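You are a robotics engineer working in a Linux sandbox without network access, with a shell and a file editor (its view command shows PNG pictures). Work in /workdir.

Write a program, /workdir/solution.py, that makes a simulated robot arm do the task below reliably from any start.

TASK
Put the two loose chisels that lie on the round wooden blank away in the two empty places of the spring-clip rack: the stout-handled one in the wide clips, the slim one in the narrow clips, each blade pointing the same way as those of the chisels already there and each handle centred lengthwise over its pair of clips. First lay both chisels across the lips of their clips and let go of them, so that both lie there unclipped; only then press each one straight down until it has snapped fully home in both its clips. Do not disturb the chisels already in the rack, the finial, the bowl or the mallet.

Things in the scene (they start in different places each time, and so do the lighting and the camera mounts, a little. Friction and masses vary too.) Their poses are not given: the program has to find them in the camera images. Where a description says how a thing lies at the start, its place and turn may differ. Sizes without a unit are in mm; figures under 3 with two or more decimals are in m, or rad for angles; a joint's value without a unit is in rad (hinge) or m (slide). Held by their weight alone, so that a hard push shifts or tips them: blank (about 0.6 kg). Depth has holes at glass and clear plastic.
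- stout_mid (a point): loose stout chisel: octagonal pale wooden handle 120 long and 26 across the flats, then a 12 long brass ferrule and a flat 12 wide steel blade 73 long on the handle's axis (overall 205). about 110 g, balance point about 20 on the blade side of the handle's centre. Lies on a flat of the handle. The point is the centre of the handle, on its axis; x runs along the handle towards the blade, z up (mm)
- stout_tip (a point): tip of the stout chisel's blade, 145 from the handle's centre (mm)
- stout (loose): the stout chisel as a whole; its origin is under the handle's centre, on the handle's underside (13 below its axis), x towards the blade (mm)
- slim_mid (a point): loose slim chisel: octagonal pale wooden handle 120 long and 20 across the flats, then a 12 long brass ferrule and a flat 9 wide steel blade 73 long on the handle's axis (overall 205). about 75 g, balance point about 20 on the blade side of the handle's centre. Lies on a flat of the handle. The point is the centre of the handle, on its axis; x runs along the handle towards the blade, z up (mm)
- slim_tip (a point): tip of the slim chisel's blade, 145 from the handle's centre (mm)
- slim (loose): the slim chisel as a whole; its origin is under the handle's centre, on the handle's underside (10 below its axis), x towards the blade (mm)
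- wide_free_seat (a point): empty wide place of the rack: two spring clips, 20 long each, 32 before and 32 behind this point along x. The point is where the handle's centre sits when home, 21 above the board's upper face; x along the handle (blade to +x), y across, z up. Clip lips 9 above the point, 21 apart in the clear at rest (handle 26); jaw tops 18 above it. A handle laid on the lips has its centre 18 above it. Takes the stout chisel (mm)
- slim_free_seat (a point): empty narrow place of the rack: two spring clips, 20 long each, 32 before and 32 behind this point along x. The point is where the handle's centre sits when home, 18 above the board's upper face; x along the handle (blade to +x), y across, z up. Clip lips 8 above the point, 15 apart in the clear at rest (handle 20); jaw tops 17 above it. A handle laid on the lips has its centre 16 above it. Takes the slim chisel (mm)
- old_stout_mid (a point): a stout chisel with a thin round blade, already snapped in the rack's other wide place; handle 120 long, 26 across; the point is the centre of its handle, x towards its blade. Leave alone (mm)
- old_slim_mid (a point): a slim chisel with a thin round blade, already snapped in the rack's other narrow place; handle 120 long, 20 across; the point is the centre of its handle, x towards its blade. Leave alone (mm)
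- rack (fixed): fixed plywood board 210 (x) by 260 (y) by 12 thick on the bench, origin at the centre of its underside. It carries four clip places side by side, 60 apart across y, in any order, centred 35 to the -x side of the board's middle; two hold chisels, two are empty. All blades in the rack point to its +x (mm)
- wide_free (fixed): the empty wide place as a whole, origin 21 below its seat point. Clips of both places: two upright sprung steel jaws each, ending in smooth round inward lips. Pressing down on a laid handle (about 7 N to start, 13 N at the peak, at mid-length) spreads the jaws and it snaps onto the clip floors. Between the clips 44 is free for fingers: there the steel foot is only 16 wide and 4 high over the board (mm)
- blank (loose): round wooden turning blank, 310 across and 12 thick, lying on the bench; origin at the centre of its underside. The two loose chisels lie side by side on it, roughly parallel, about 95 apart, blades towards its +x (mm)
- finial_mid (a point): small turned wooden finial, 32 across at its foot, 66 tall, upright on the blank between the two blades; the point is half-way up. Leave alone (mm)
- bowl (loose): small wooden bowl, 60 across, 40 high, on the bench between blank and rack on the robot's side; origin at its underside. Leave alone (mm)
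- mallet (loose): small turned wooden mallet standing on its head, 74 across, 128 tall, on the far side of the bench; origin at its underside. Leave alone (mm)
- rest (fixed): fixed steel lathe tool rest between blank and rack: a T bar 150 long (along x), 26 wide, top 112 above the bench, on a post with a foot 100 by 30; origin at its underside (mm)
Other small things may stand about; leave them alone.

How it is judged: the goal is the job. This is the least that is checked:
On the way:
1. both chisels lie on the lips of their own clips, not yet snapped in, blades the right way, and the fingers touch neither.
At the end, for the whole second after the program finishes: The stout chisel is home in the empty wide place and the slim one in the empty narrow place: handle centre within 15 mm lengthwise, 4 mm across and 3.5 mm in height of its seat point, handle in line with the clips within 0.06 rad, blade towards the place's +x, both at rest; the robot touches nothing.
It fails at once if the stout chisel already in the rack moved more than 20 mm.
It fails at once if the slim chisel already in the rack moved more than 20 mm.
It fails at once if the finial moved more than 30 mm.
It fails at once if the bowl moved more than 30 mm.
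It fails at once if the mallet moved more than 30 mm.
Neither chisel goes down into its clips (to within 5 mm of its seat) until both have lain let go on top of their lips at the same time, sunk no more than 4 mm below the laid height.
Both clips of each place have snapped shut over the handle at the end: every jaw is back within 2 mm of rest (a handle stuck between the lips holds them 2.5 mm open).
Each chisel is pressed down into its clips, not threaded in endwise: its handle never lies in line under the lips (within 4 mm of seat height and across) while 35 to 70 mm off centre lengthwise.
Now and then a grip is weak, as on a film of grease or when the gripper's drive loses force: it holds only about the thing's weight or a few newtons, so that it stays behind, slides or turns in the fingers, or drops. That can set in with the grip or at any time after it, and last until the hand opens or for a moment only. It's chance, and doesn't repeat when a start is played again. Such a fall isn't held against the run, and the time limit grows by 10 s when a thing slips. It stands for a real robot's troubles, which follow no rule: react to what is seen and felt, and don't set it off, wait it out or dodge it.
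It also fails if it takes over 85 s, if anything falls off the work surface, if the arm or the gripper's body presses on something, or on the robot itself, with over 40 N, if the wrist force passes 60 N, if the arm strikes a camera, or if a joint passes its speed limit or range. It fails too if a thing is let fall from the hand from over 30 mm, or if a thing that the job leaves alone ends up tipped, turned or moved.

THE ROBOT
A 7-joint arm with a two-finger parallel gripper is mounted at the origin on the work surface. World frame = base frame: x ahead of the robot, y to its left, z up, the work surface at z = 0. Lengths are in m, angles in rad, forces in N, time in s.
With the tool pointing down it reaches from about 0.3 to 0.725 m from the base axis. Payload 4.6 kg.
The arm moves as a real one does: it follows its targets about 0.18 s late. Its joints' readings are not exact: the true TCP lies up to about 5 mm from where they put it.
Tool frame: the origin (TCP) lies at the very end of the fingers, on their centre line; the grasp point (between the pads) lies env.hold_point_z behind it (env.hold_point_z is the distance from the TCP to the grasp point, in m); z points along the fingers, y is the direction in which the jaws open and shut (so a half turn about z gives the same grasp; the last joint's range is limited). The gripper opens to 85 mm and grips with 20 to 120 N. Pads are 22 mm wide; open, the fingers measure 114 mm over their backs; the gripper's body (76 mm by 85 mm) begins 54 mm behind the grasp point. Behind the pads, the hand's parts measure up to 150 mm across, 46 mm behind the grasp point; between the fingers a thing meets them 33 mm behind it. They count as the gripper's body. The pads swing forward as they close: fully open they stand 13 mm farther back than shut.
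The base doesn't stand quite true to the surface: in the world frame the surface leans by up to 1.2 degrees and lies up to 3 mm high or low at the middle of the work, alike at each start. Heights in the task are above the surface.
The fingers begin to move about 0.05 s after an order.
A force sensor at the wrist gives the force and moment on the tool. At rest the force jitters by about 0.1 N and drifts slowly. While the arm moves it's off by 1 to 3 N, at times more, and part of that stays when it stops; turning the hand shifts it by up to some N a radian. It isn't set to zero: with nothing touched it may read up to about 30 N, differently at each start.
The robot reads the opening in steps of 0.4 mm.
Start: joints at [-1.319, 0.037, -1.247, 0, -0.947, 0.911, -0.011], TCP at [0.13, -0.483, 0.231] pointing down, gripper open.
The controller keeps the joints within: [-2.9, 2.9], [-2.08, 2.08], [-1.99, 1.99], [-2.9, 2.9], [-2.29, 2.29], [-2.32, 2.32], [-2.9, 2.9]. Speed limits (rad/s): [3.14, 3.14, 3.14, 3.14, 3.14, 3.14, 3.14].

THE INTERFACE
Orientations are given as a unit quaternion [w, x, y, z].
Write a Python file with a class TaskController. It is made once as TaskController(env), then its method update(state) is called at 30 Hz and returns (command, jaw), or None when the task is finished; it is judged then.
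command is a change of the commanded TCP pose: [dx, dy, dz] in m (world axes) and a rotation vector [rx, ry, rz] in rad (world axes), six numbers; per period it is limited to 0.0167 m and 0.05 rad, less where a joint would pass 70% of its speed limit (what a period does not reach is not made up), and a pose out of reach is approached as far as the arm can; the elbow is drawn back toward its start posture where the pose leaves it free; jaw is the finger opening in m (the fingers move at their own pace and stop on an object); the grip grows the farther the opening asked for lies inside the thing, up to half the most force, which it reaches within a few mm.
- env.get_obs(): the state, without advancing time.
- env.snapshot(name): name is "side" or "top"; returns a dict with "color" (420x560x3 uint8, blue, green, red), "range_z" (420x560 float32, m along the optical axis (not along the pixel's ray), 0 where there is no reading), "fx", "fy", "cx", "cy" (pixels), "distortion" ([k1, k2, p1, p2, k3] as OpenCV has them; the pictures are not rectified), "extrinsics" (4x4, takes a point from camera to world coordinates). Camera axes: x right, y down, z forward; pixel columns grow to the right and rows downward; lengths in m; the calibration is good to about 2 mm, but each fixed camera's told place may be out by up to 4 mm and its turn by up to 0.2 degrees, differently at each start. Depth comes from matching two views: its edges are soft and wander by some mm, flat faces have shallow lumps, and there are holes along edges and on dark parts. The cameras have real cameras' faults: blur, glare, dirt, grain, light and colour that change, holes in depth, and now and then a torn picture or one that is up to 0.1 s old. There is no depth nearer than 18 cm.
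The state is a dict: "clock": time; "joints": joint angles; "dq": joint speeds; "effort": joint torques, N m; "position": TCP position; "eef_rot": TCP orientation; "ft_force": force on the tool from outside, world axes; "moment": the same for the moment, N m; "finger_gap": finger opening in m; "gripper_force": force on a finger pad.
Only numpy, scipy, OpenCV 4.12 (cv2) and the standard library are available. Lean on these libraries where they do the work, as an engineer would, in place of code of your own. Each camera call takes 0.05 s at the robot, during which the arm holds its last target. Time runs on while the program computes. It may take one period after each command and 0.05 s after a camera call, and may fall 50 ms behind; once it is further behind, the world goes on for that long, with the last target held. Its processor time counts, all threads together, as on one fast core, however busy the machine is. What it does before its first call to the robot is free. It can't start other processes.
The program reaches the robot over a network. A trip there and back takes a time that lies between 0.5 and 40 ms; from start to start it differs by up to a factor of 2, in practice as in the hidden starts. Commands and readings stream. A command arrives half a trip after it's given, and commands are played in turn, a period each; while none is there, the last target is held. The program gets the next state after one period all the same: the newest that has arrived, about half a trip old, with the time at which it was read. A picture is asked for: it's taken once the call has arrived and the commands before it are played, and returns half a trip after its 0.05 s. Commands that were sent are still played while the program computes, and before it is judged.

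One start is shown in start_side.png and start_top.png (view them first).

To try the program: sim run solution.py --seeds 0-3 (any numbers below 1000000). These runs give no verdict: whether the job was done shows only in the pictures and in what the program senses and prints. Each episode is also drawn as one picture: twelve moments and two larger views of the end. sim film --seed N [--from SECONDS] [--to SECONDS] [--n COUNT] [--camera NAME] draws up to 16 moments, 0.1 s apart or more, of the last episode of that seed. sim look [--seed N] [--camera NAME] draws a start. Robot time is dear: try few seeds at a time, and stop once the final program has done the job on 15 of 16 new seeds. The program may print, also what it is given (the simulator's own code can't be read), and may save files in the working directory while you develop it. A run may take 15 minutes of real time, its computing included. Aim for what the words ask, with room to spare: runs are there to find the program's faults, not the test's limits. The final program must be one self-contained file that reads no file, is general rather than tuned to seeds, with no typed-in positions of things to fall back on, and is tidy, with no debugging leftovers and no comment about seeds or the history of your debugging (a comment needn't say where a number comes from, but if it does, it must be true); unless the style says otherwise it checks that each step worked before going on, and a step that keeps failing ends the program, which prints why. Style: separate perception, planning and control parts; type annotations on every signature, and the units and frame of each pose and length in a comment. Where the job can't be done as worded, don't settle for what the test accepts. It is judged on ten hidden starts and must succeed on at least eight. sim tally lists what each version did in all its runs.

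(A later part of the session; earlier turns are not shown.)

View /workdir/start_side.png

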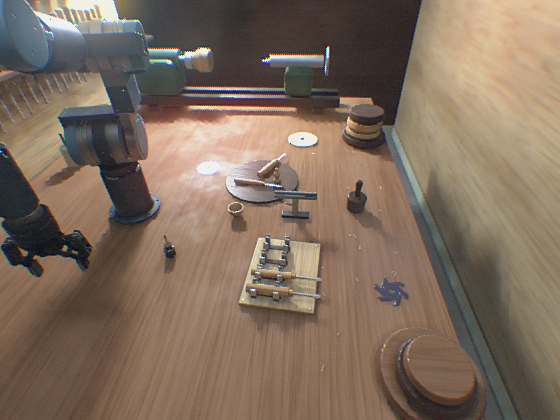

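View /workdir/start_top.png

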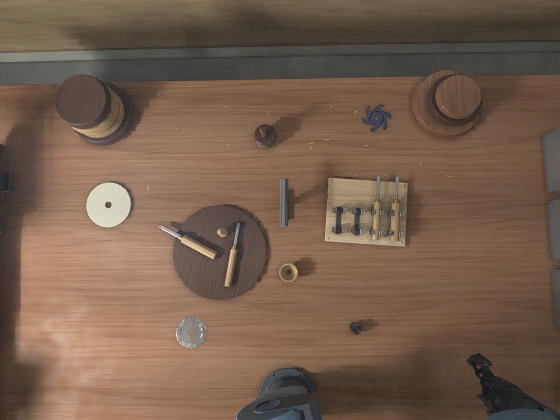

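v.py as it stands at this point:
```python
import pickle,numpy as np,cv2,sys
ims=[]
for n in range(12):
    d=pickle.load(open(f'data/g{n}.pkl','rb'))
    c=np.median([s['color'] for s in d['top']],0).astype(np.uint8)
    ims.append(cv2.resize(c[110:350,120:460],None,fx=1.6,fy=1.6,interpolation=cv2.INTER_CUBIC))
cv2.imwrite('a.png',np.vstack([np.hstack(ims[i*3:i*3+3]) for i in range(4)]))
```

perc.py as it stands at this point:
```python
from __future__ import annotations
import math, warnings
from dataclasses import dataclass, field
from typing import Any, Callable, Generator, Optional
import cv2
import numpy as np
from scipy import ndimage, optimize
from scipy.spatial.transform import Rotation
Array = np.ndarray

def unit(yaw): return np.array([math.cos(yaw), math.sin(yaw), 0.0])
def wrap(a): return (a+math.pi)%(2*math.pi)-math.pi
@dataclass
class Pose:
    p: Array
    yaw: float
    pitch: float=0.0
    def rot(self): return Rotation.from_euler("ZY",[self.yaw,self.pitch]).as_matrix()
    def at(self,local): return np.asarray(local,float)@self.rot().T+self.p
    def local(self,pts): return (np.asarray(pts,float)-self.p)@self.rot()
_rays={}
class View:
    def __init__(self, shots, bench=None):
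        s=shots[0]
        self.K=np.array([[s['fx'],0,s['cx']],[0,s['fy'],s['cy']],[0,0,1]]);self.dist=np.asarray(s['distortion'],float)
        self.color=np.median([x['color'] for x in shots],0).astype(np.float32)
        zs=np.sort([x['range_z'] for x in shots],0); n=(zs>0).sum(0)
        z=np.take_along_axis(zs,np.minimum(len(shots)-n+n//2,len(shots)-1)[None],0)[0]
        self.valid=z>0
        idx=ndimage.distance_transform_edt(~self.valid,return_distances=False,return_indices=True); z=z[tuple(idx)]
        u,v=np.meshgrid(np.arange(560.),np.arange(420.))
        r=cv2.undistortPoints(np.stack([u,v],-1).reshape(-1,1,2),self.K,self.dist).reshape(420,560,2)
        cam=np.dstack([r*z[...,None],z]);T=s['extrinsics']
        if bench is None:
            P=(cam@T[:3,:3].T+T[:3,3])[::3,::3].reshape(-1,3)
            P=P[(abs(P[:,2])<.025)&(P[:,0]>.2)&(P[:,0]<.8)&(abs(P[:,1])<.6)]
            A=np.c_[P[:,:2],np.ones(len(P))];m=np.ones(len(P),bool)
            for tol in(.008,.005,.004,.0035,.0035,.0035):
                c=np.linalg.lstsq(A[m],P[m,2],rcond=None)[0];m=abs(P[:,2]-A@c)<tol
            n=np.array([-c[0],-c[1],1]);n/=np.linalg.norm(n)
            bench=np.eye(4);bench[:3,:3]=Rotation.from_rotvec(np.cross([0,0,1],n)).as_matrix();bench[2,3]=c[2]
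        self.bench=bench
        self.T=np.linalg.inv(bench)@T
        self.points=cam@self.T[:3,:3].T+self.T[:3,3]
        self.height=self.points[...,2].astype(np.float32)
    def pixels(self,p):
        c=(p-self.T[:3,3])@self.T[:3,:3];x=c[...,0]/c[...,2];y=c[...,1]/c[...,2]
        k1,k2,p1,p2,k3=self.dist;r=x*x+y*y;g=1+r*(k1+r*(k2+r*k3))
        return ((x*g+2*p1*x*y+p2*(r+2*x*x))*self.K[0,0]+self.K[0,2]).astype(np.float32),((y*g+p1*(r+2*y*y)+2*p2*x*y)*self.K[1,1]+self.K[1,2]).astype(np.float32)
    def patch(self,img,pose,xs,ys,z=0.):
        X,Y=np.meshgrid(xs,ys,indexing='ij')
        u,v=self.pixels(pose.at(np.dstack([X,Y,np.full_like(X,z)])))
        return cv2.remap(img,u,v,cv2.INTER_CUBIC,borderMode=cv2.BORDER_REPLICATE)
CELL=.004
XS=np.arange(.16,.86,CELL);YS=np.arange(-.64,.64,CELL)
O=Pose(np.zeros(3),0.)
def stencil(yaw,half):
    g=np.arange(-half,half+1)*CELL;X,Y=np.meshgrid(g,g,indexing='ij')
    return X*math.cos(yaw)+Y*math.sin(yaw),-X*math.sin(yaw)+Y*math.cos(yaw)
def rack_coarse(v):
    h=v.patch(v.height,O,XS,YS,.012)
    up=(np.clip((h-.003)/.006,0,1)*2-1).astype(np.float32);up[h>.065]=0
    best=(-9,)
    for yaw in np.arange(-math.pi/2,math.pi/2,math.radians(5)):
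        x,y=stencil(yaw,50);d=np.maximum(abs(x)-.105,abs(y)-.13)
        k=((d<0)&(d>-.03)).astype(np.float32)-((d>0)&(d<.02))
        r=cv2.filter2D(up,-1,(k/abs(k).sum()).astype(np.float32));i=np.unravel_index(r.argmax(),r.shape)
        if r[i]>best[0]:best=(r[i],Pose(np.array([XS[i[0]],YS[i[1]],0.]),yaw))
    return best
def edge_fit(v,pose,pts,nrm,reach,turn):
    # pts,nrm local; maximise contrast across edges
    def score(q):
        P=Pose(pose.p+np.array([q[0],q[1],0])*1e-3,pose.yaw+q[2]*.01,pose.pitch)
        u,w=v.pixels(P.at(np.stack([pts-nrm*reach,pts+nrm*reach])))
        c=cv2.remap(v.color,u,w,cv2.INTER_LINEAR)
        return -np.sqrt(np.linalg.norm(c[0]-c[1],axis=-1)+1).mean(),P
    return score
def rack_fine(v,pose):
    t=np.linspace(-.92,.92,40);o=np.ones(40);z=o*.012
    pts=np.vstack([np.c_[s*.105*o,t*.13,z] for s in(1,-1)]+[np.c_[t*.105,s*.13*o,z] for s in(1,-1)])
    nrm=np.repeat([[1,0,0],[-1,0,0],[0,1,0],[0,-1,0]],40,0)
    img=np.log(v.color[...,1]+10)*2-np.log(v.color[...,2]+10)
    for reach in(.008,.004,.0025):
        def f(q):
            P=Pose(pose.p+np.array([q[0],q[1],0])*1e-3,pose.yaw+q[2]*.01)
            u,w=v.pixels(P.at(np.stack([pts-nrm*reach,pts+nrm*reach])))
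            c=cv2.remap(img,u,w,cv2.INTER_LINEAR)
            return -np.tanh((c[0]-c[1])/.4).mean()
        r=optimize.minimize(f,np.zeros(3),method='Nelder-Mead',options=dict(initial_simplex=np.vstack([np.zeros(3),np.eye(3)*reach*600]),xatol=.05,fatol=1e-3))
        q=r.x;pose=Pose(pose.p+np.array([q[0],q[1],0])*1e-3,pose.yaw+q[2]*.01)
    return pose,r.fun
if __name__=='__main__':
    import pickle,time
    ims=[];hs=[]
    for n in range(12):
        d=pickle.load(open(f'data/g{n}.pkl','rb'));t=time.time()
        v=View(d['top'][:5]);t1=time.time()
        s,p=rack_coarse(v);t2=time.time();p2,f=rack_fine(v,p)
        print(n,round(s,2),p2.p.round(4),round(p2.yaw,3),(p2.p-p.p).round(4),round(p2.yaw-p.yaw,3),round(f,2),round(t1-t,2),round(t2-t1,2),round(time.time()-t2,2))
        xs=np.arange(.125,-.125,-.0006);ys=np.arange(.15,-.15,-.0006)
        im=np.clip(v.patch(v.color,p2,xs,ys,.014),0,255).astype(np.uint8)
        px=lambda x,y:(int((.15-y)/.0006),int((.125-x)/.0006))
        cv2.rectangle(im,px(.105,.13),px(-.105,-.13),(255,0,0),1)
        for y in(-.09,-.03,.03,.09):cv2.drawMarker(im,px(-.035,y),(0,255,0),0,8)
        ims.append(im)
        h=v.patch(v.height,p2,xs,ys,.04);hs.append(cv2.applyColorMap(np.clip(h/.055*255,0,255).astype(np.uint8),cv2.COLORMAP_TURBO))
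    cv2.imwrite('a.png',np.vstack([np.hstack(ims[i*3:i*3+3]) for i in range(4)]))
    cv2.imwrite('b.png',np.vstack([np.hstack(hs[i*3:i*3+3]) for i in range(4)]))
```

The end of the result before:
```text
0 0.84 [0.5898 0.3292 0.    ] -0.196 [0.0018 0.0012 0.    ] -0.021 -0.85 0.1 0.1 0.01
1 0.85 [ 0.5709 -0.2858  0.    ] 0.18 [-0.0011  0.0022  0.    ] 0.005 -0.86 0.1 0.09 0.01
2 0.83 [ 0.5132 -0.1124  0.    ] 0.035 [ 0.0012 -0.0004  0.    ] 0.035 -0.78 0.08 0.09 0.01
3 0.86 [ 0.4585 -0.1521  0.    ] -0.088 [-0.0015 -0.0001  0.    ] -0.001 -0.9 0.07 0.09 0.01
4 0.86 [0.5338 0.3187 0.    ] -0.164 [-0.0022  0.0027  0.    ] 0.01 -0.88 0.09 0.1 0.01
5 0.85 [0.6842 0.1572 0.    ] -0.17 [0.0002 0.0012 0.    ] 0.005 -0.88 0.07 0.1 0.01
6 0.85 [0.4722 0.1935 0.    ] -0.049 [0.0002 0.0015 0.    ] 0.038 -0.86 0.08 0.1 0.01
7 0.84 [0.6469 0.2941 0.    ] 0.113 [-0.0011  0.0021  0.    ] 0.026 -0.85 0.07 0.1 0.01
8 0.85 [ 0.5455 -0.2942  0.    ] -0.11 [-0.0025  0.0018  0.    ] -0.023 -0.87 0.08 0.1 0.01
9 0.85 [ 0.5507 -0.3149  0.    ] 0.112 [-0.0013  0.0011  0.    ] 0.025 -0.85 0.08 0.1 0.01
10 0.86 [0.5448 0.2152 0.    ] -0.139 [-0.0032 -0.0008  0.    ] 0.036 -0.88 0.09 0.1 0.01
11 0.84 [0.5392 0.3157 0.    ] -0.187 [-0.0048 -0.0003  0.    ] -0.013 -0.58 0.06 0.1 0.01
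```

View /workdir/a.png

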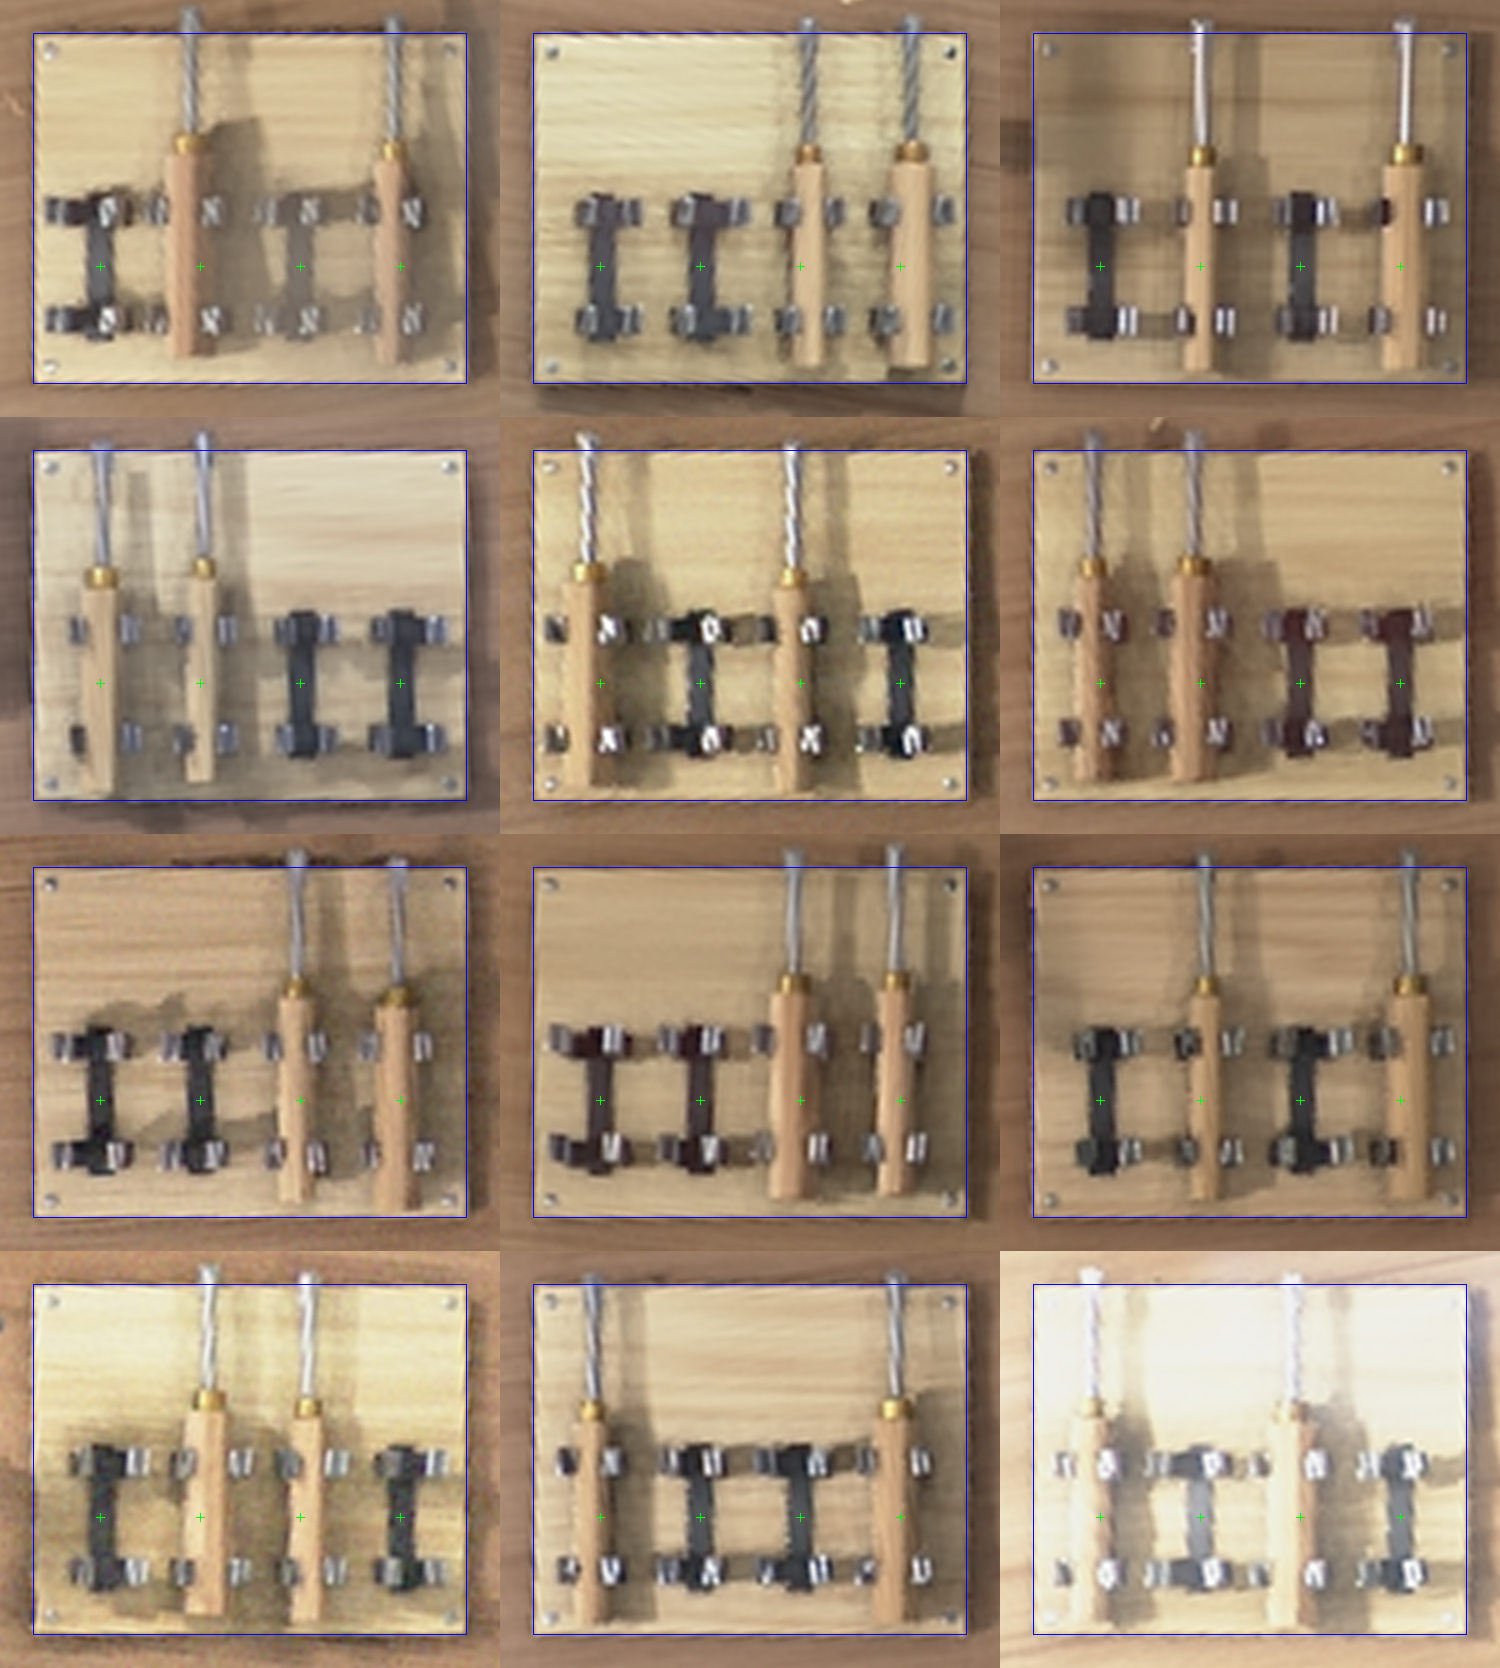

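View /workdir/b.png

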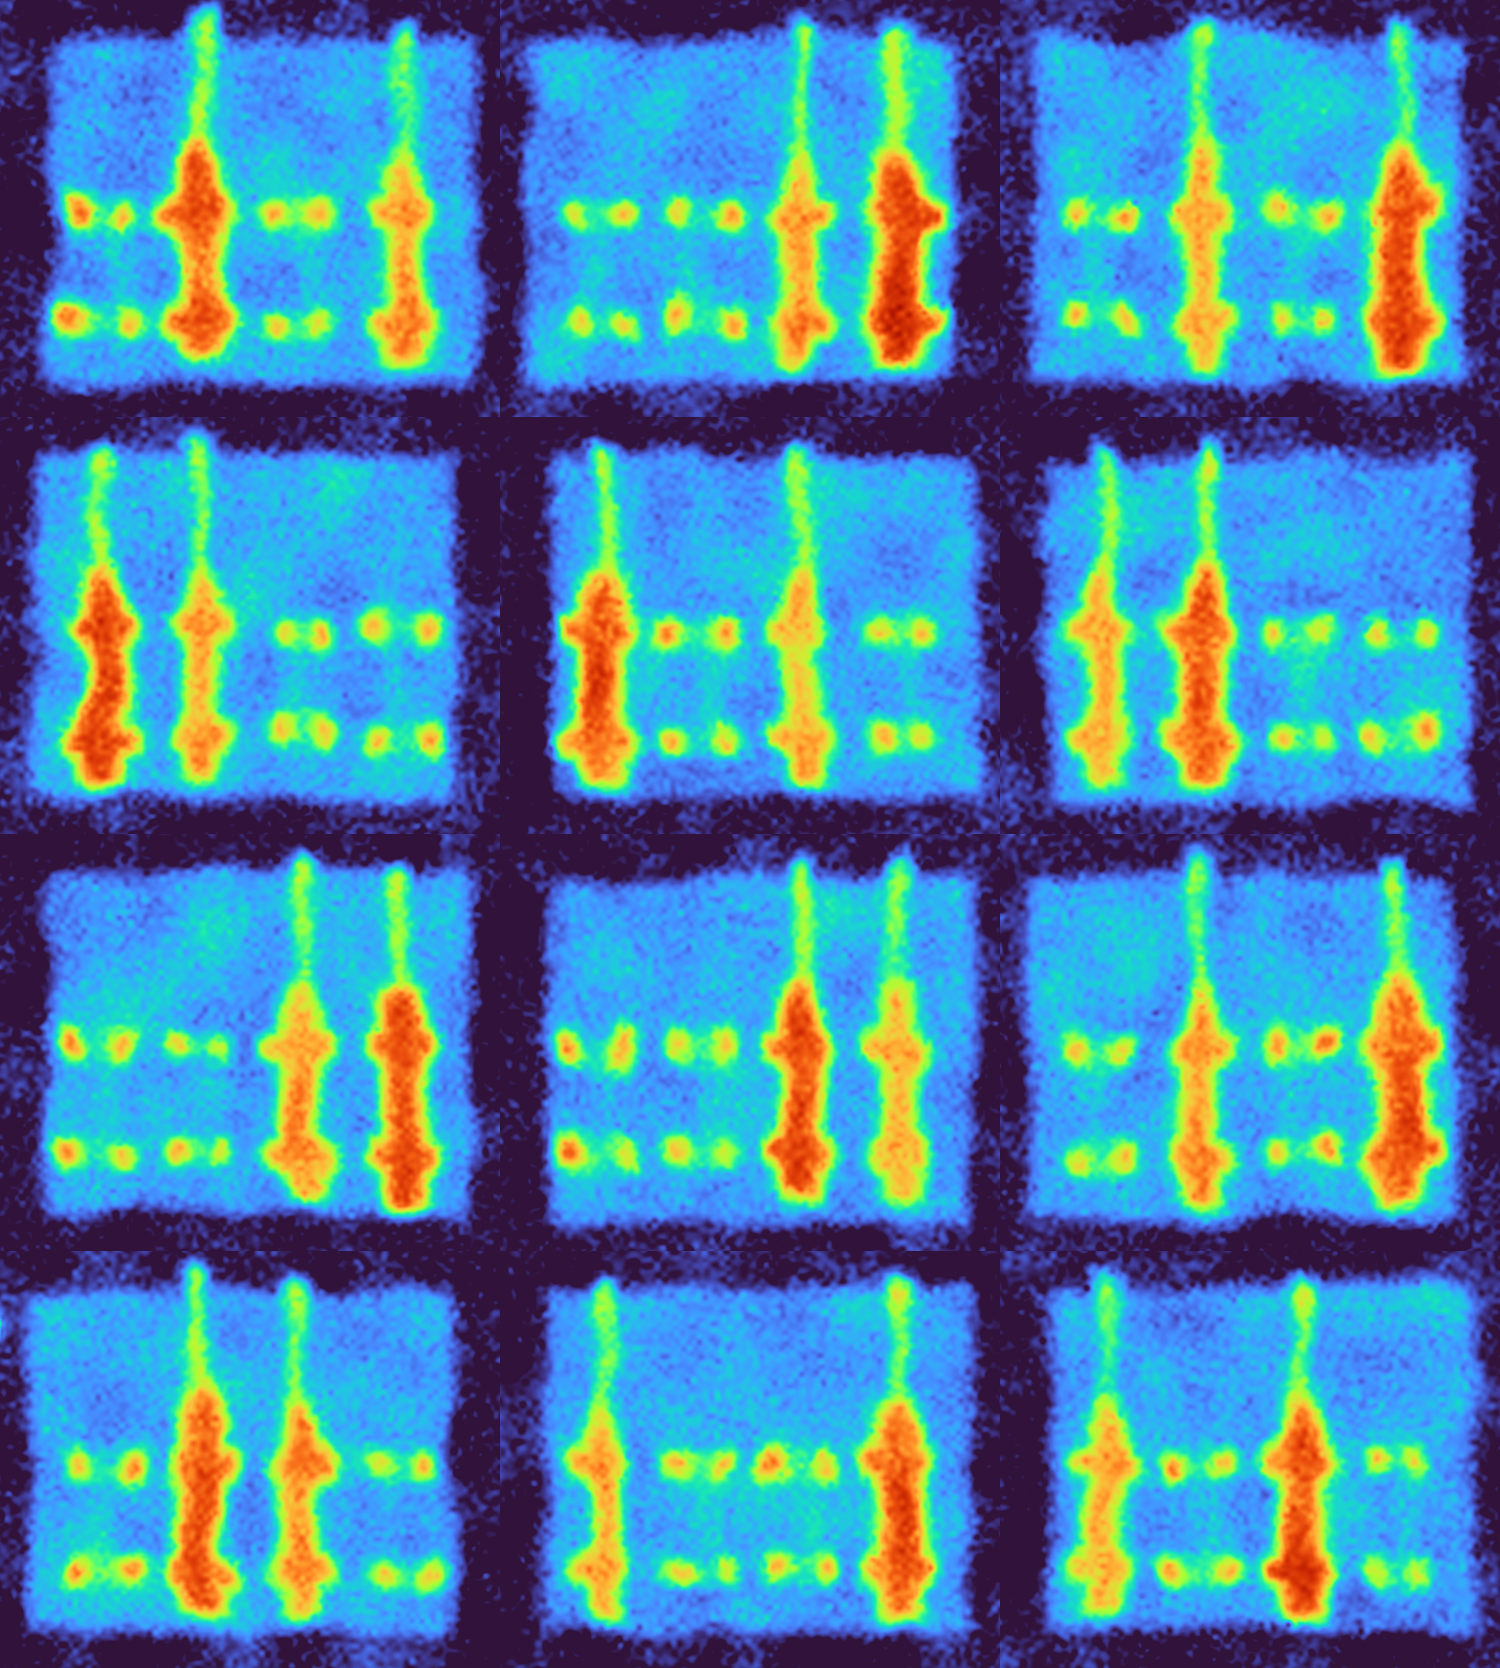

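```bash
cd /workdir; cat > p2.py <<'E'
from perc import *
import pickle,time,glob
def widths(v,rack):
    hs=[];out=[]
    for y in(-.09,-.03,.03,.09):
        P=Pose(rack.at([-.035,y,0]),rack.yaw)
        hs.append(v.patch(v.height,P,np.linspace(-.012,.012,5),np.linspace(-.005,.005,5),.04).mean())
    e=sorted(np.argsort(hs)[:2]);prof=[]
    ys=np.arange(-.03,.0301,.0005);xs=np.r_[np.linspace(-.038,-.026,7),np.linspace(.026,.038,7)]
    grey=np.log(v.color[...,0]+10)-np.log(v.color[...,2]+10)
    for i in e:
        P=Pose(rack.at([-.035,-.09+.06*i,0]),rack.yaw)
        g=v.patch(grey,P,xs,ys,.047).mean(0);h=v.patch(v.height,P,xs,ys,.04).mean(0);l=v.patch(np.log(v.color.mean(2)+10),P,xs,ys,.047).mean(0)
        prof.append((g,h,l))
    return e,ys,prof
ims=[]
for n in range(12):
    d=pickle.load(open(f'data/g{n}.pkl','rb'));v=View(d['top'][:5]);r=rack_fine(v,rack_coarse(v)[1])[0]
    e,ys,prof=widths(v,r);im=np.full((360,400,3),255,np.uint8)
    res=[]
    for (g,h,l),c in zip(prof,((255,0,0),(0,0,255))):
        x=(ys+.03)/.06*400
        cv2.polylines(im,[np.c_[x,40-g*120].astype(np.int32)],False,c);cv2.polylines(im,[np.c_[x,390-h*4000].astype(np.int32)],False,c);cv2.polylines(im,[np.c_[x,450-l*55].astype(np.int32)],False,c)
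        w=np.clip(h-.02,0,None);m=(w*ys).sum()/w.sum();res.append(round(1e3*(w*abs(ys-m)).sum()/w.sum(),1))
    for y in(-.02,0,.02):cv2.line(im,(int((y+.03)/.06*400),0),(int((y+.03)/.06*400),360),(200,200,200))
    print(n,e,res);ims.append(im)
cv2.imwrite('a.png',np.vstack([np.hstack(ims[i*3:i*3+3]) for i in range(4)]))
E
python3 p2.py
```

View /workdir/a.png

```text
0 [np.int64(1), np.int64(3)] [np.float64(12.1), np.float64(12.7)]
1 [np.int64(2), np.int64(3)] [np.float64(15.9), np.float64(13.2)]
2 [np.int64(1), np.int64(3)] [np.float64(12.8), np.float64(14.2)]
3 [np.int64(0), np.int64(1)] [np.float64(15.4), np.float64(10.6)]
4 [np.int64(0), np.int64(2)] [np.float64(11.0), np.float64(16.4)]
5 [np.int64(0), np.int64(1)] [np.float64(15.1), np.float64(11.9)]
6 [np.int64(2), np.int64(3)] [np.float64(10.6), np.float64(15.0)]
7 [np.int64(2), np.int64(3)] [np.float64(13.3), np.float64(15.3)]
8 [np.int64(1), np.int64(3)] [np.float64(13.7), np.float64(13.0)]
9 [np.int64(0), np.int64(3)] [np.float64(12.9), np.float64(15.5)]
10 [np.int64(1), np.int64(2)] [np.float64(14.6), np.float64(12.2)]
11 [np.int64(0), np.int64(2)] [np.float64(11.4), np.float64(15.4)]
```

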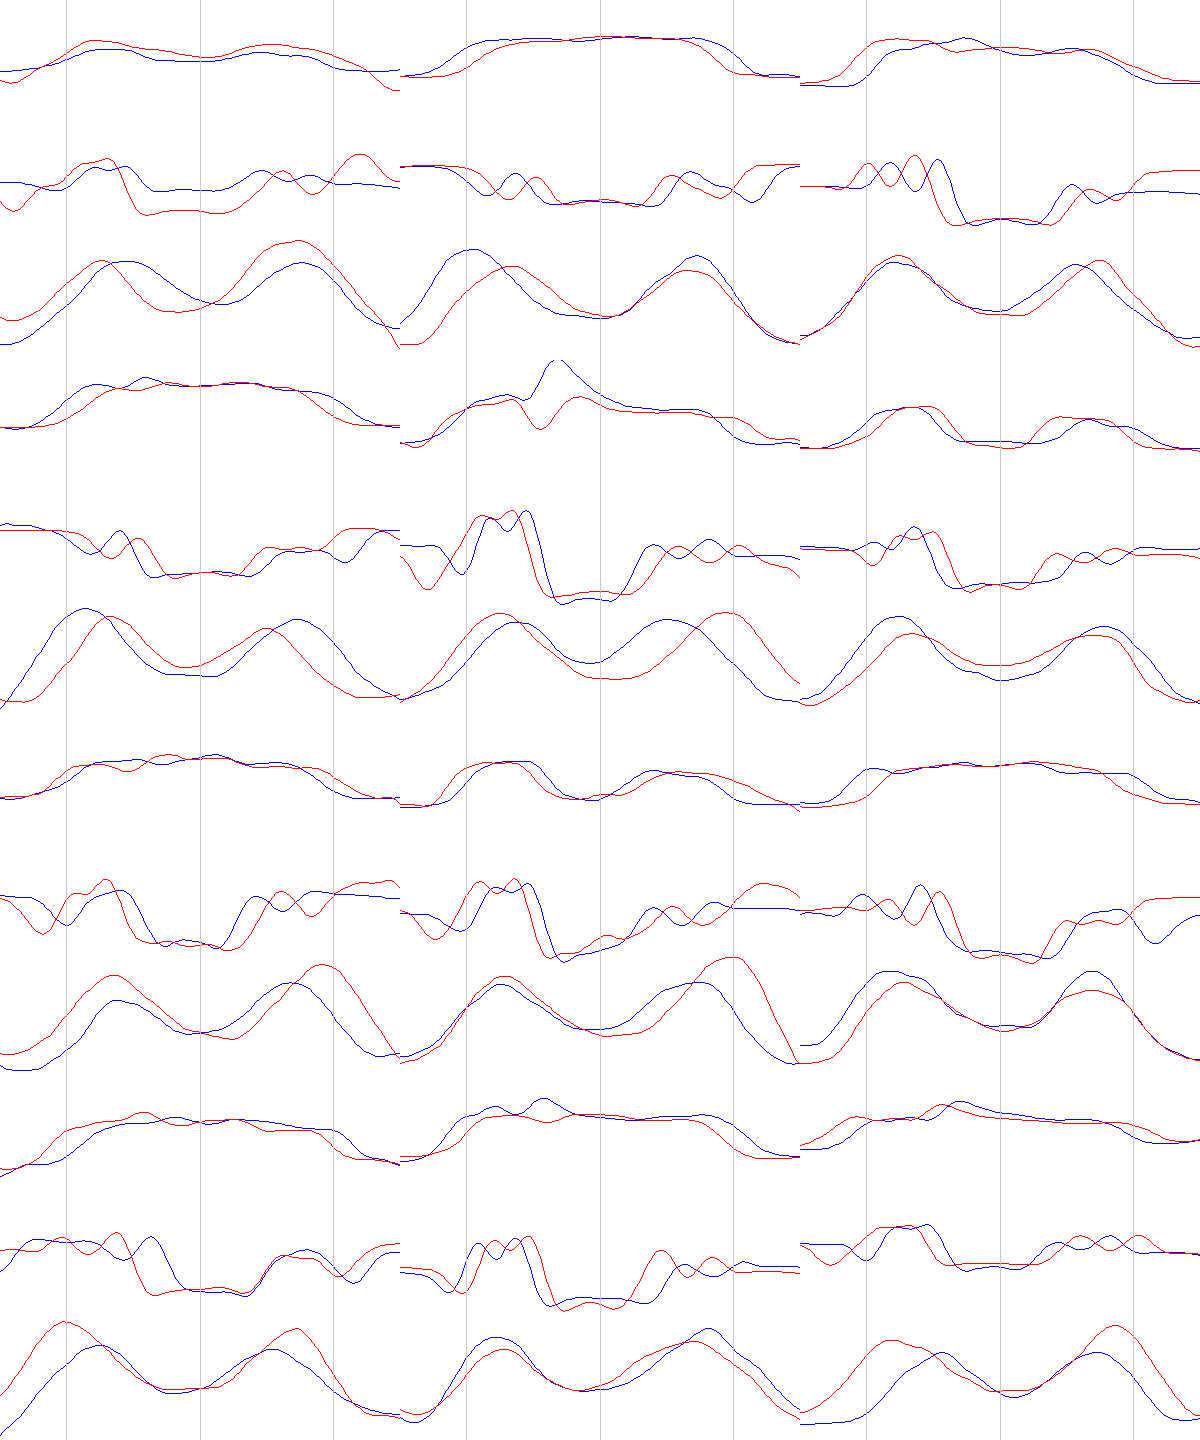

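```bash
cd /workdir; cat > p3.py <<'E'
from perc import *
def places(v,rack):
    P=[Pose(rack.at([-.035,y,0]),rack.yaw) for y in(-.09,-.03,.03,.09)]
    hs=[v.patch(v.height,p,np.linspace(-.012,.012,5),np.linspace(-.005,.005,5),.04).mean() for p in P]
    o=np.argsort(hs);a,b=P[o[0]],P[o[1]]
    xs=np.r_[np.linspace(-.038,-.026,7),np.linspace(.026,.038,7)]
    L=np.log(v.color+10);cues=[L[...,0]-L[...,2],L.mean(2),v.height]
    def prof(c,p,extra):
        s=np.arange(.004,.025,.0005)+extra
        g=np.r_[tuple(np.diff(v.patch(c,p,xs,k*s,.047).mean(0)) for k in(1,-1))]
        return g/np.linalg.norm(g)
    votes=[prof(c,a,.003)@prof(c,b,0)-prof(c,b,.003)@prof(c,a,0) for c in cues]
    return (a,b,votes) if sum(votes)>0 else (b,a,votes)
def chisels(v,rack):
    h=v.patch(v.height,O,XS,YS,.03)
    X,Y=np.meshgrid(XS,YS,indexing='ij');l=rack.local(np.dstack([X,Y,0*X]))
    ridge=h-cv2.morphologyEx(h,cv2.MORPH_OPEN,cv2.getStructuringElement(2,(13,13)))
    ridge[(abs(l[...,0])<.12)&(abs(l[...,1])<.14)]=0
    ridge[cv2.dilate((h>.085).astype(np.uint8),np.ones((7,7)))>0]=0
    ridge=np.clip(ridge,0,.028)
    R=[];yaws=np.arange(0,2*math.pi,math.radians(7.5))
    for yaw in yaws:
        x,y=stencil(yaw,40)
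        t=((abs(x)<.06)&(abs(y)<.011))*1.+((x>=.06)&(x<.14)&(abs(y)<.006))*.45
        t=cv2.GaussianBlur(t,(0,0),1);w=(x>-.08)&(x<.15)&(abs(y)<.026)
        k=(t-t[w].mean())*w;k/=(k*t).sum()
        R.append(cv2.filter2D(ridge,-1,k.astype(np.float32)))
    R=np.array(R);out=[]
    for i in range(4):
        a,ix,iy=np.unravel_index(R.argmax(),R.shape);p=Pose(np.array([XS[ix],YS[iy],.024]),yaws[a]);out.append((R[a,ix,iy],p))
        l=p.local(np.dstack([X,Y,0*X]));R[:,(abs(l[...,1])<.025)&(l[...,0]>-.12)&(l[...,0]<.18)]=0
    return out
def refine(v,pose,w,bw):
    def line(x0,x1,hw,n): 
        x=np.linspace(x0,x1,n);return [(np.c_[x,s*hw+0*x,0*x],np.tile([0,s,0],(n,1))) for s in(1,-1)]
    def cross(x,hw,n):
        y=np.linspace(-hw,hw,n);return [(np.c_[x+0*y,y,0*y],np.tile([1,0,0],(n,1)))]
    E=line(-.055,.055,w/2,20)+line(.078,.135,bw/2,10)+cross(-.06,w*.35,8)+cross(.06,w*.3,4)+cross(.072,w*.3,6)
    pts=np.vstack([e[0] for e in E]);nrm=np.vstack([e[1] for e in E])
    L=np.log(v.color+10);img=np.dstack([L.mean(2),2*(L[...,0]-L[...,1]),2*(L[...,2]-L[...,1])])
    for reach in(.005,.0025):
        mk=lambda q:Pose(pose.at([q[0]*1e-3,q[1]*1e-3,0]),pose.yaw+q[2]*.01)
        def f(q):
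            u,w=v.pixels(mk(q).at(np.stack([pts-nrm*reach,pts+nrm*reach])))
            c=cv2.remap(img,u,w,cv2.INTER_LINEAR)
            return -np.linalg.norm(c[0]-c[1],axis=-1).mean()
        r=optimize.minimize(f,np.zeros(3),method='Nelder-Mead',options=dict(initial_simplex=np.vstack([np.zeros(3),np.eye(3)*reach*700]),xatol=.05,fatol=1e-3))
        pose=mk(r.x)
    return pose,-r.fun
if __name__=='__main__':
    import pickle,time
    ims=[]
    for n in range(12):
        d=pickle.load(open(f'data/g{n}.pkl','rb'));v=View(d['top'][:5]);r=rack_fine(v,rack_coarse(v)[1])[0]
        a,b,votes=places(v,r);t=time.time();C=chisels(v,r)
        print(n,np.round(votes,2),r.local(a.p)[1].round(2),[round(float(c[0])*1e3,1) for c in C],round(time.time()-t,2))
        for (s,p),w,bw in zip(C,(.026,.02),(.012,.009)):
            p.p[2]=.012+w/2;q,f=refine(v,p,w,bw);print('    ',q.p.round(3),round(wrap(q.yaw),2),(p.local(q.p)*1e3).round(1),round(q.yaw-p.yaw,3),round(f,2))
            im=np.clip(v.patch(v.color,q,np.arange(-.09,.16,.0006),np.arange(-.05,.05,.0006)),0,255).astype(np.uint8)
            px=lambda x,y:(int((y+.05)/.0006),int((x+.09)/.0006))
            cv2.rectangle(im,px(-.06,-w/2),px(.06,w/2),(255,0,0));cv2.rectangle(im,px(.072,-bw/2),px(.145,bw/2),(255,0,0));ims.append(im)
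    cv2.imwrite('a.png',np.vstack([np.hstack(ims[i*8:i*8+8]) for i in range(3)]))
E
python3 p3.py
```

View /workdir/a.png

```text
0 [0.26 0.59 0.31] 0.09 [21.8, 17.6, 17.4, 8.8] 0.14
     [ 0.444 -0.127  0.025] -2.03 [-1.  -0.6  0. ] 0.064 0.52
     [0.86  0.613 0.022] -1.5 [2.6 4.3 0. ] 0.068 0.14
1 [0.72 1.31 0.52] 0.03 [22.6, 14.8, 11.5, 10.4] 0.14
     [0.482 0.185 0.025] -0.68 [-8.  -0.2  0. ] -0.021 0.67
     [0.453 0.312 0.022] 0.14 [-2.8  0.1  0. ] 0.009 0.41
2 [-0.75 -0.9  -0.33] 0.09 [22.8, 21.0, 16.4, 12.5] 0.13
     [0.51  0.386 0.025] -0.97 [-6.   2.2  0. ] -0.051 0.71
     [0.857 0.638 0.022] 1.58 [ 2.3 -1.3  0. ] 0.012 0.16
3 [0.71 1.23 0.88] -0.09 [22.9, 18.4, 15.2, 9.6] 0.13
     [0.418 0.236 0.025] -1.44 [0.5 2.4 0. ] -0.003 0.48
     [0.869 0.643 0.022] -1.63 [-11.4  13.2   0. ] -0.057 0.15
4 [ 0.61 -0.85 -0.77] 0.03 [23.5, 16.4, 11.0, 9.8] 0.12
     [ 0.536 -0.161  0.025] 1.1 [-1.3 -0.6  0. ] 0.054 0.72
     [ 0.44  -0.249  0.022] -0.97 [ 1.3 -0.5  0. ] -0.055 0.77
5 [0.73 0.63 0.49] -0.09 [23.1, 19.4, 18.0, 12.4] 0.12
     [ 0.525 -0.235  0.025] -0.95 [ 3.4 -1.1  0. ] -0.032 0.44
     [0.859 0.64  0.022] 1.6 [ 3.6 -3.4  0. ] 0.027 0.13
6 [-0.56 -1.05 -0.68] 0.09 [23.4, 16.9, 15.5, 10.3] 0.12
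     [ 0.44  -0.372  0.025] 1.47 [-4.4 -0.8  0. ] 0.032 0.74
     [ 0.555 -0.267  0.022] 2.46 [-4.4  0.9  0. ] -0.03 0.73
7 [0.74 0.98 0.47] 0.09 [24.0, 14.8, 12.4, 9.6] 0.13
     [ 0.564 -0.343  0.025] -3.06 [-8.2  0.4  0. ] -0.047 0.81
     [ 0.472 -0.226  0.022] -0.06 [-0.2  1.6  0. ] -0.062 0.84
8 [0.58 0.96 0.17] -0.03 [22.2, 15.5, 14.2, 11.4] 0.13
     [0.518 0.13  0.025] -2.03 [-0.6 -3.1  0. ] 0.06 0.77
     [0.588 0.115 0.022] -2.22 [-4.7  1.3  0. ] 0.009 0.84
9 [ 0.05  0.37 -0.56] 0.09 [22.2, 17.5, 16.7, 11.2] 0.13
     [0.601 0.246 0.025] -2.57 [-7.4 -2.2  0. ] 0.051 0.74
     [0.493 0.274 0.022] 1.27 [ 2.7 -0.4  0. ] -0.036 0.71
10 [-0.57 -0.94 -0.23] -0.03 [22.7, 17.7, 15.6, 10.1] 0.12
     [ 0.561 -0.263  0.025] -2.04 [-1.3  0.7  0. ] 0.053 0.5
     [0.856 0.636 0.022] 1.59 [8.4 0.3 0. ] 0.015 0.18
11 [1.09 0.79 0.71] 0.03 [22.5, 17.1, 10.5, 9.2] 0.13
     [ 0.609 -0.261  0.025] 1.41 [ 3.1 -0.8  0. ] -0.029 0.32
     [ 0.464 -0.286  0.022] 1.97 [-1.6  1.   0. ] 0.007 0.45
```

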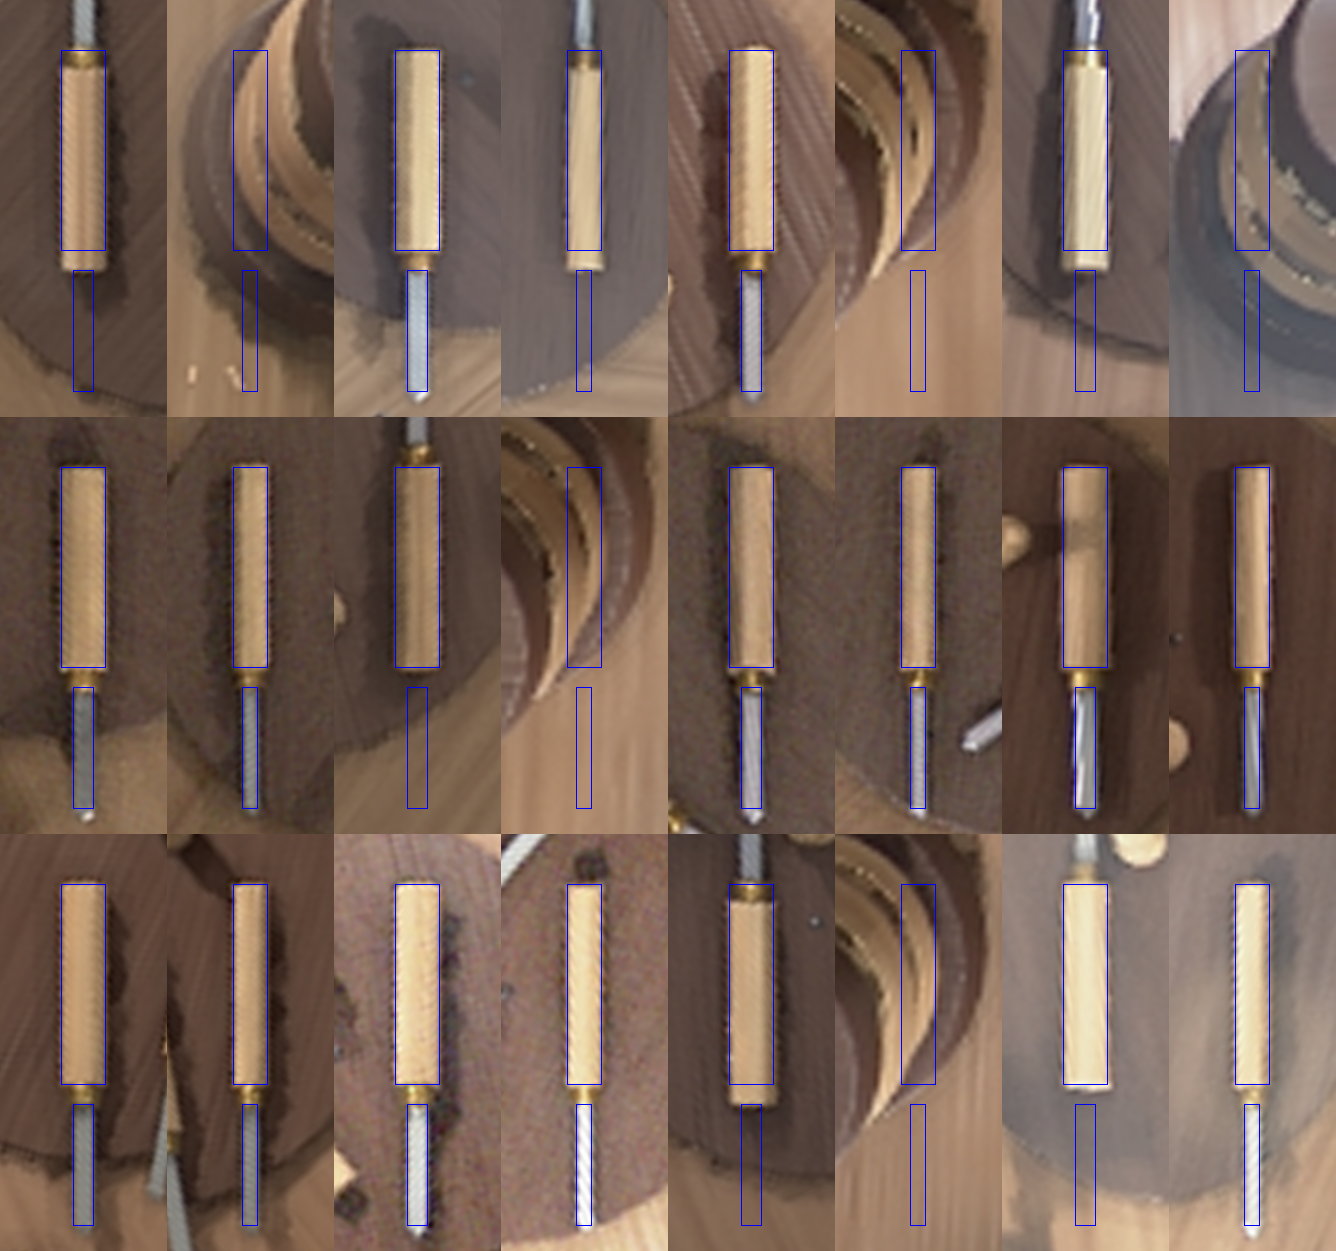

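```bash
cd /workdir; cat perc.py | sed '/^if __name__/,$d' > exp.py; sed '1d;/^if __name__/,$d' p3.py >> exp.py; cat >> exp.py <<'E'
import pickle
class TaskController:
    def __init__(s,env):
        s.env=env;s.st=env.get_obs();s.log=[];s.shots={};s.tag='';s.jaw=.085
        s.v=View([env.snapshot('top') for i in range(5)]);s.B=s.v.bench
        s.p=s.pos();s.R=s.rot();s.yaw=math.atan2(s.R[1,0],s.R[0,0]);s.g=s.run()
    def pos(s):return (s.st['position']-s.B[:3,3])@s.B[:3,:3]
    def rot(s):return s.B[:3,:3].T@Rotation.from_quat(np.roll(s.st['eef_rot'],-1)).as_matrix()
    def F(s):return s.st['ft_force']@s.B[:3,:3]
    def update(s,st):
        s.st=st;s.log.append((s.tag,dict(st),s.p.copy(),s.pos(),s.F(),s.jaw))
        r=next(s.g,None)
        if r is None:pickle.dump((s.log,s.shots,s.B),open('/workdir/data/exp.pkl','wb'))
        return r
    def tick(s,p,R):
        d=np.r_[s.B[:3,:3]@(p-s.p),s.B[:3,:3]@Rotation.from_matrix(R@s.R.T).as_rotvec()];s.p=p.copy();s.R=R
        yield d,s.jaw
    def wait(s,t):
        for i in range(int(t*30)):yield from s.tick(s.p,s.R)
    def move(s,p,yaw=None,v=.25,w=.6):
        yaw=s.yaw if yaw is None else yaw;p=np.array(p)
        p0=s.p.copy();y0=s.yaw;D=lambda y:Rotation.from_euler('ZX',[y,math.pi]).as_matrix()
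        e=Rotation.from_matrix(s.R@D(y0).T).as_rotvec()
        n=int(30*max(.4,1.57*np.linalg.norm(p-p0)/v,1.57*abs(yaw-y0)/1.2))
        for i in range(1,n+1):
            a=(1-math.cos(math.pi*i/n))/2
            yield from s.tick(p0+a*(p-p0),Rotation.from_rotvec(e*(1-a)).as_matrix()@D(y0+a*(yaw-y0)))
        s.yaw=yaw
        yield from s.wait(w)
        print(s.tag,round(s.st['clock'],1),'err',((s.pos()-s.p)*1e3).round(1),Rotation.from_matrix(s.rot()@s.R.T).as_rotvec().round(4),s.F().round(1))
    def touch(s,d,dist,v=.008,thr=4,back=True):
        f0=s.F();
        for i in range(int(dist/v*30)):
            yield from s.tick(s.p+d*v/30,s.R)
            if -(s.F()-f0)@d>thr:break
        else:print('none')
        p=s.pos();print(s.tag,'touch',p.round(4),(s.F()-f0).round(1))
        if back: yield from s.tick(s.p+d*((p-s.p)@d),s.R)
        yield from s.wait(.5);return p
    def snap(s,k):s.shots[k]=([s.env.snapshot('top') for i in range(3)],[s.env.snapshot('side') for i in range(3)],s.pos(),s.rot())
    def run(s):
        v=s.v;r=rack_fine(v,rack_coarse(v)[1])[0];a,b,_=places(v,r);c=chisels(v,r)[0][1];c.p[2]=.025;c=refine(v,c,.026,.012)[0];Z=np.array([0,0,1.])
        s.jaw=.036;s.tag='go'
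        yield from s.move(a.at([0,0,.2]),a.yaw,.35)
        yield from s.move(a.at([0,0,.025]))
        s.tag='z';pz=yield from s.touch(-Z,.025)
        yield from s.move(pz+Z*.0015)
        s.tag='y+';p1=yield from s.touch(a.rot()[:,1],.025)
        s.tag='y-';p2=yield from s.touch(-a.rot()[:,1],.03)
        print('gap',s.st['finger_gap'],a.local(pz),a.local(p1),a.local(p2))
        m=(p1+p2)/2;yield from s.move(m+Z*.012)
        s.tag='x+';p3=yield from s.touch(a.rot()[:,0],.025)
        s.tag='x-';p4=yield from s.touch(-a.rot()[:,0],.035)
        print(a.local(p3),a.local(p4))
        seat=a.at([a.local((p3+p4)/2)[0],a.local(m)[1],pz[2]]);off=(seat-a.p)*[1,1,0]
        s.tag='go';yield from s.move(seat+Z*.01,w=0);yield from s.move(seat+Z*.16,w=0)
        s.jaw=.05;g=c.at([.005,0,0])+off;g[2]=.17
        yield from s.move(g,wrap(c.yaw));g[2]=.024;yield from s.move(g)
        s.tag='zb';pb=yield from s.touch(-Z,.025)
        yield from s.move(pb+Z*.003);s.tag='close';s.jaw=.018;yield from s.wait(1.2);print(s.st['finger_gap'],s.st['gripper_force'])
        s.tag='lift';yield from s.move(s.p+Z*.04);s.snap('low');yield from s.move(s.p+Z*.11);s.snap('high')
        yield from s.move(seat+Z*.16+unit(a.yaw)*.005,a.yaw);yield from s.move(s.p-Z*.10);s.snap('over')
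        yield from s.move(s.p-Z*.02)
        s.tag='lay';pl=yield from s.touch(-Z,.022,thr=3);print('laid',pl[2]-pz[2])
        s.tag='open';s.jaw=.04;yield from s.wait(.7);s.tag='go';yield from s.move(s.p+Z*.14,w=0);s.jaw=0
        yield from s.move([.4,0,.22]);s.snap('laid')
        yield from s.move(seat+Z*.16,w=0);yield from s.move(seat+Z*.06)
        s.tag='press';pp=yield from s.touch(-Z,.04,thr=24,v=.012);print('pressed',pp[2]-pz[2])
        s.tag='go';yield from s.move(s.p+Z*.14,w=0);yield from s.move([.4,0,.22]);s.snap('home')
E
sim run exp.py --seeds 4
```

```text
seed 4: ran (50.8 s, 0.29 s of it while the program computed)
  peaks (forces smoothed over 0.04 s; joint_speed as a share of its limit): {'wrist_N': 27.51, 'joint_speed': 0.25}
  printed:
    go 4.5 err [-0.  -0.3  0.3] [-0.0002 -0.0007 -0.0002] [-15.8  -1.6  -5.1]
    go 6.2 err [ 0.4 -0.   0.4] [ 0.0003 -0.0016 -0.0001] [-15.7  -1.3  -5.1]
    z touch [0.6344 0.0742 0.0131] [-1.5 -0.4  9.8]
    z 9.4 err [0.  0.1 0.2] [-0.0002 -0.0007  0.0004] [-15.9  -1.3  -5.1]
    y+ touch [0.6365 0.0863 0.0149] [-0.2 -5.1  0.7]
    y- touch [0.6366 0.0861 0.0149] [ 0.1  4.6 -0.9]
    gap 0.036084 [-3.16033750e-05 -2.33175457e-04  1.31317060e-02] [-9.41949903e-06  1.20892876e-02  1.48631366e-02] [9.40404818e-05 1.19045194e-02 1.49027550e-02]
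    y- 13.5 err [-0.  -0.   0.2] [-0.0001 -0.0006  0.0002] [-15.8  -1.3  -4.9]
    x+ touch [0.6474 0.0841 0.027 ] [-4.4  0.7  1.5]
    x- touch [0.647  0.084  0.0272] [ 4.  -1.5 -0.9]
    [0.01111919 0.01176337 0.02699719] [0.01076687 0.01155937 0.02724084]
    go 16.9 err [-0.  -0.1  2.4] [-0.0001 -0.0004 -0.    ] [-18.5  -1.1  -3.9]
    go 17.8 err [  1.    0.3 -15.2] [ 0.     -0.0032  0.0007] [-15.9  -1.4  -3.6]
    go 20.5 err [ 0.1 -0.1  0.3] [-0.0005 -0.0004  0.0002] [-16.   -1.2  -5. ]
    go 22.0 err [ 0.1 -0.3  0.4] [-0.0009 -0.0005 -0.0001] [-16.3  -1.6  -4.4]
    zb touch [ 0.541  -0.2296  0.0117] [-2.2  0.4 10.5]
    zb 25.3 err [0.1 0.  0.2] [-0.0006 -0.0004  0.0004] [-16.2  -1.5  -5.3]
    0.024832 57.516508167173015
    lift 27.5 err [-0.1 -0.1  0.1] [-0.0003 -0.0002 -0.    ] [-16.   -1.4  -5.9]
    lift 29.1 err [-0.2 -0.   0. ] [-0.0002  0.0002  0.    ] [-16.1  -1.3  -6.3]
    lift 32.1 err [ 0.1 -0.4  0.4] [-0.0002 -0.0008 -0.0003] [-16.   -1.7  -6.2]
    lift 33.3 err [ 0.5 -0.   0.6] [ 0.0002 -0.0019 -0.0001] [-16.1  -1.7  -6.2]
    lift 34.6 err [ 0.3 -0.2  0.3] [-0.0002 -0.0013 -0.    ] [-15.9  -1.6  -6.1]
    lay touch [0.6521 0.0833 0.0475] [-1.5  0.   6.9]
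    laid 0.034388512188803094
    go 37.6 err [  0.9   0.2 -16.3] [-0.0003 -0.0029  0.0014] [-15.7  -1.5  -5. ]
    go 39.9 err [ 0.1 -0.2  0.2] [-0.0002 -0.0006 -0.    ] [-15.8  -1.3  -5.3]
    go 41.9 err [-9.  -3.6  1.4] [-0.0005 -0.0003 -0.    ] [-15.5  -1.6  -4.6]
    go 43.1 err [ 0.5 -0.2  0.6] [-0.0001 -0.0018 -0.0002] [-15.6  -1.4  -5. ]
    press touch [0.6475 0.0846 0.0478] [-7.2  3.7 24.3]
    pressed 0.034656826714211386
    go 46.9 err [  0.9   0.2 -16.7] [ 0.0001 -0.0025  0.0012] [-15.3  -1.6  -4.9]
    go 49.2 err [ 0.1 -0.2  0.2] [-0.0001 -0.0007  0.    ] [-15.7  -1.3  -5.2]
seed 4 drawn, picture: /workdir/pics/film_13_4.png
1 run
```

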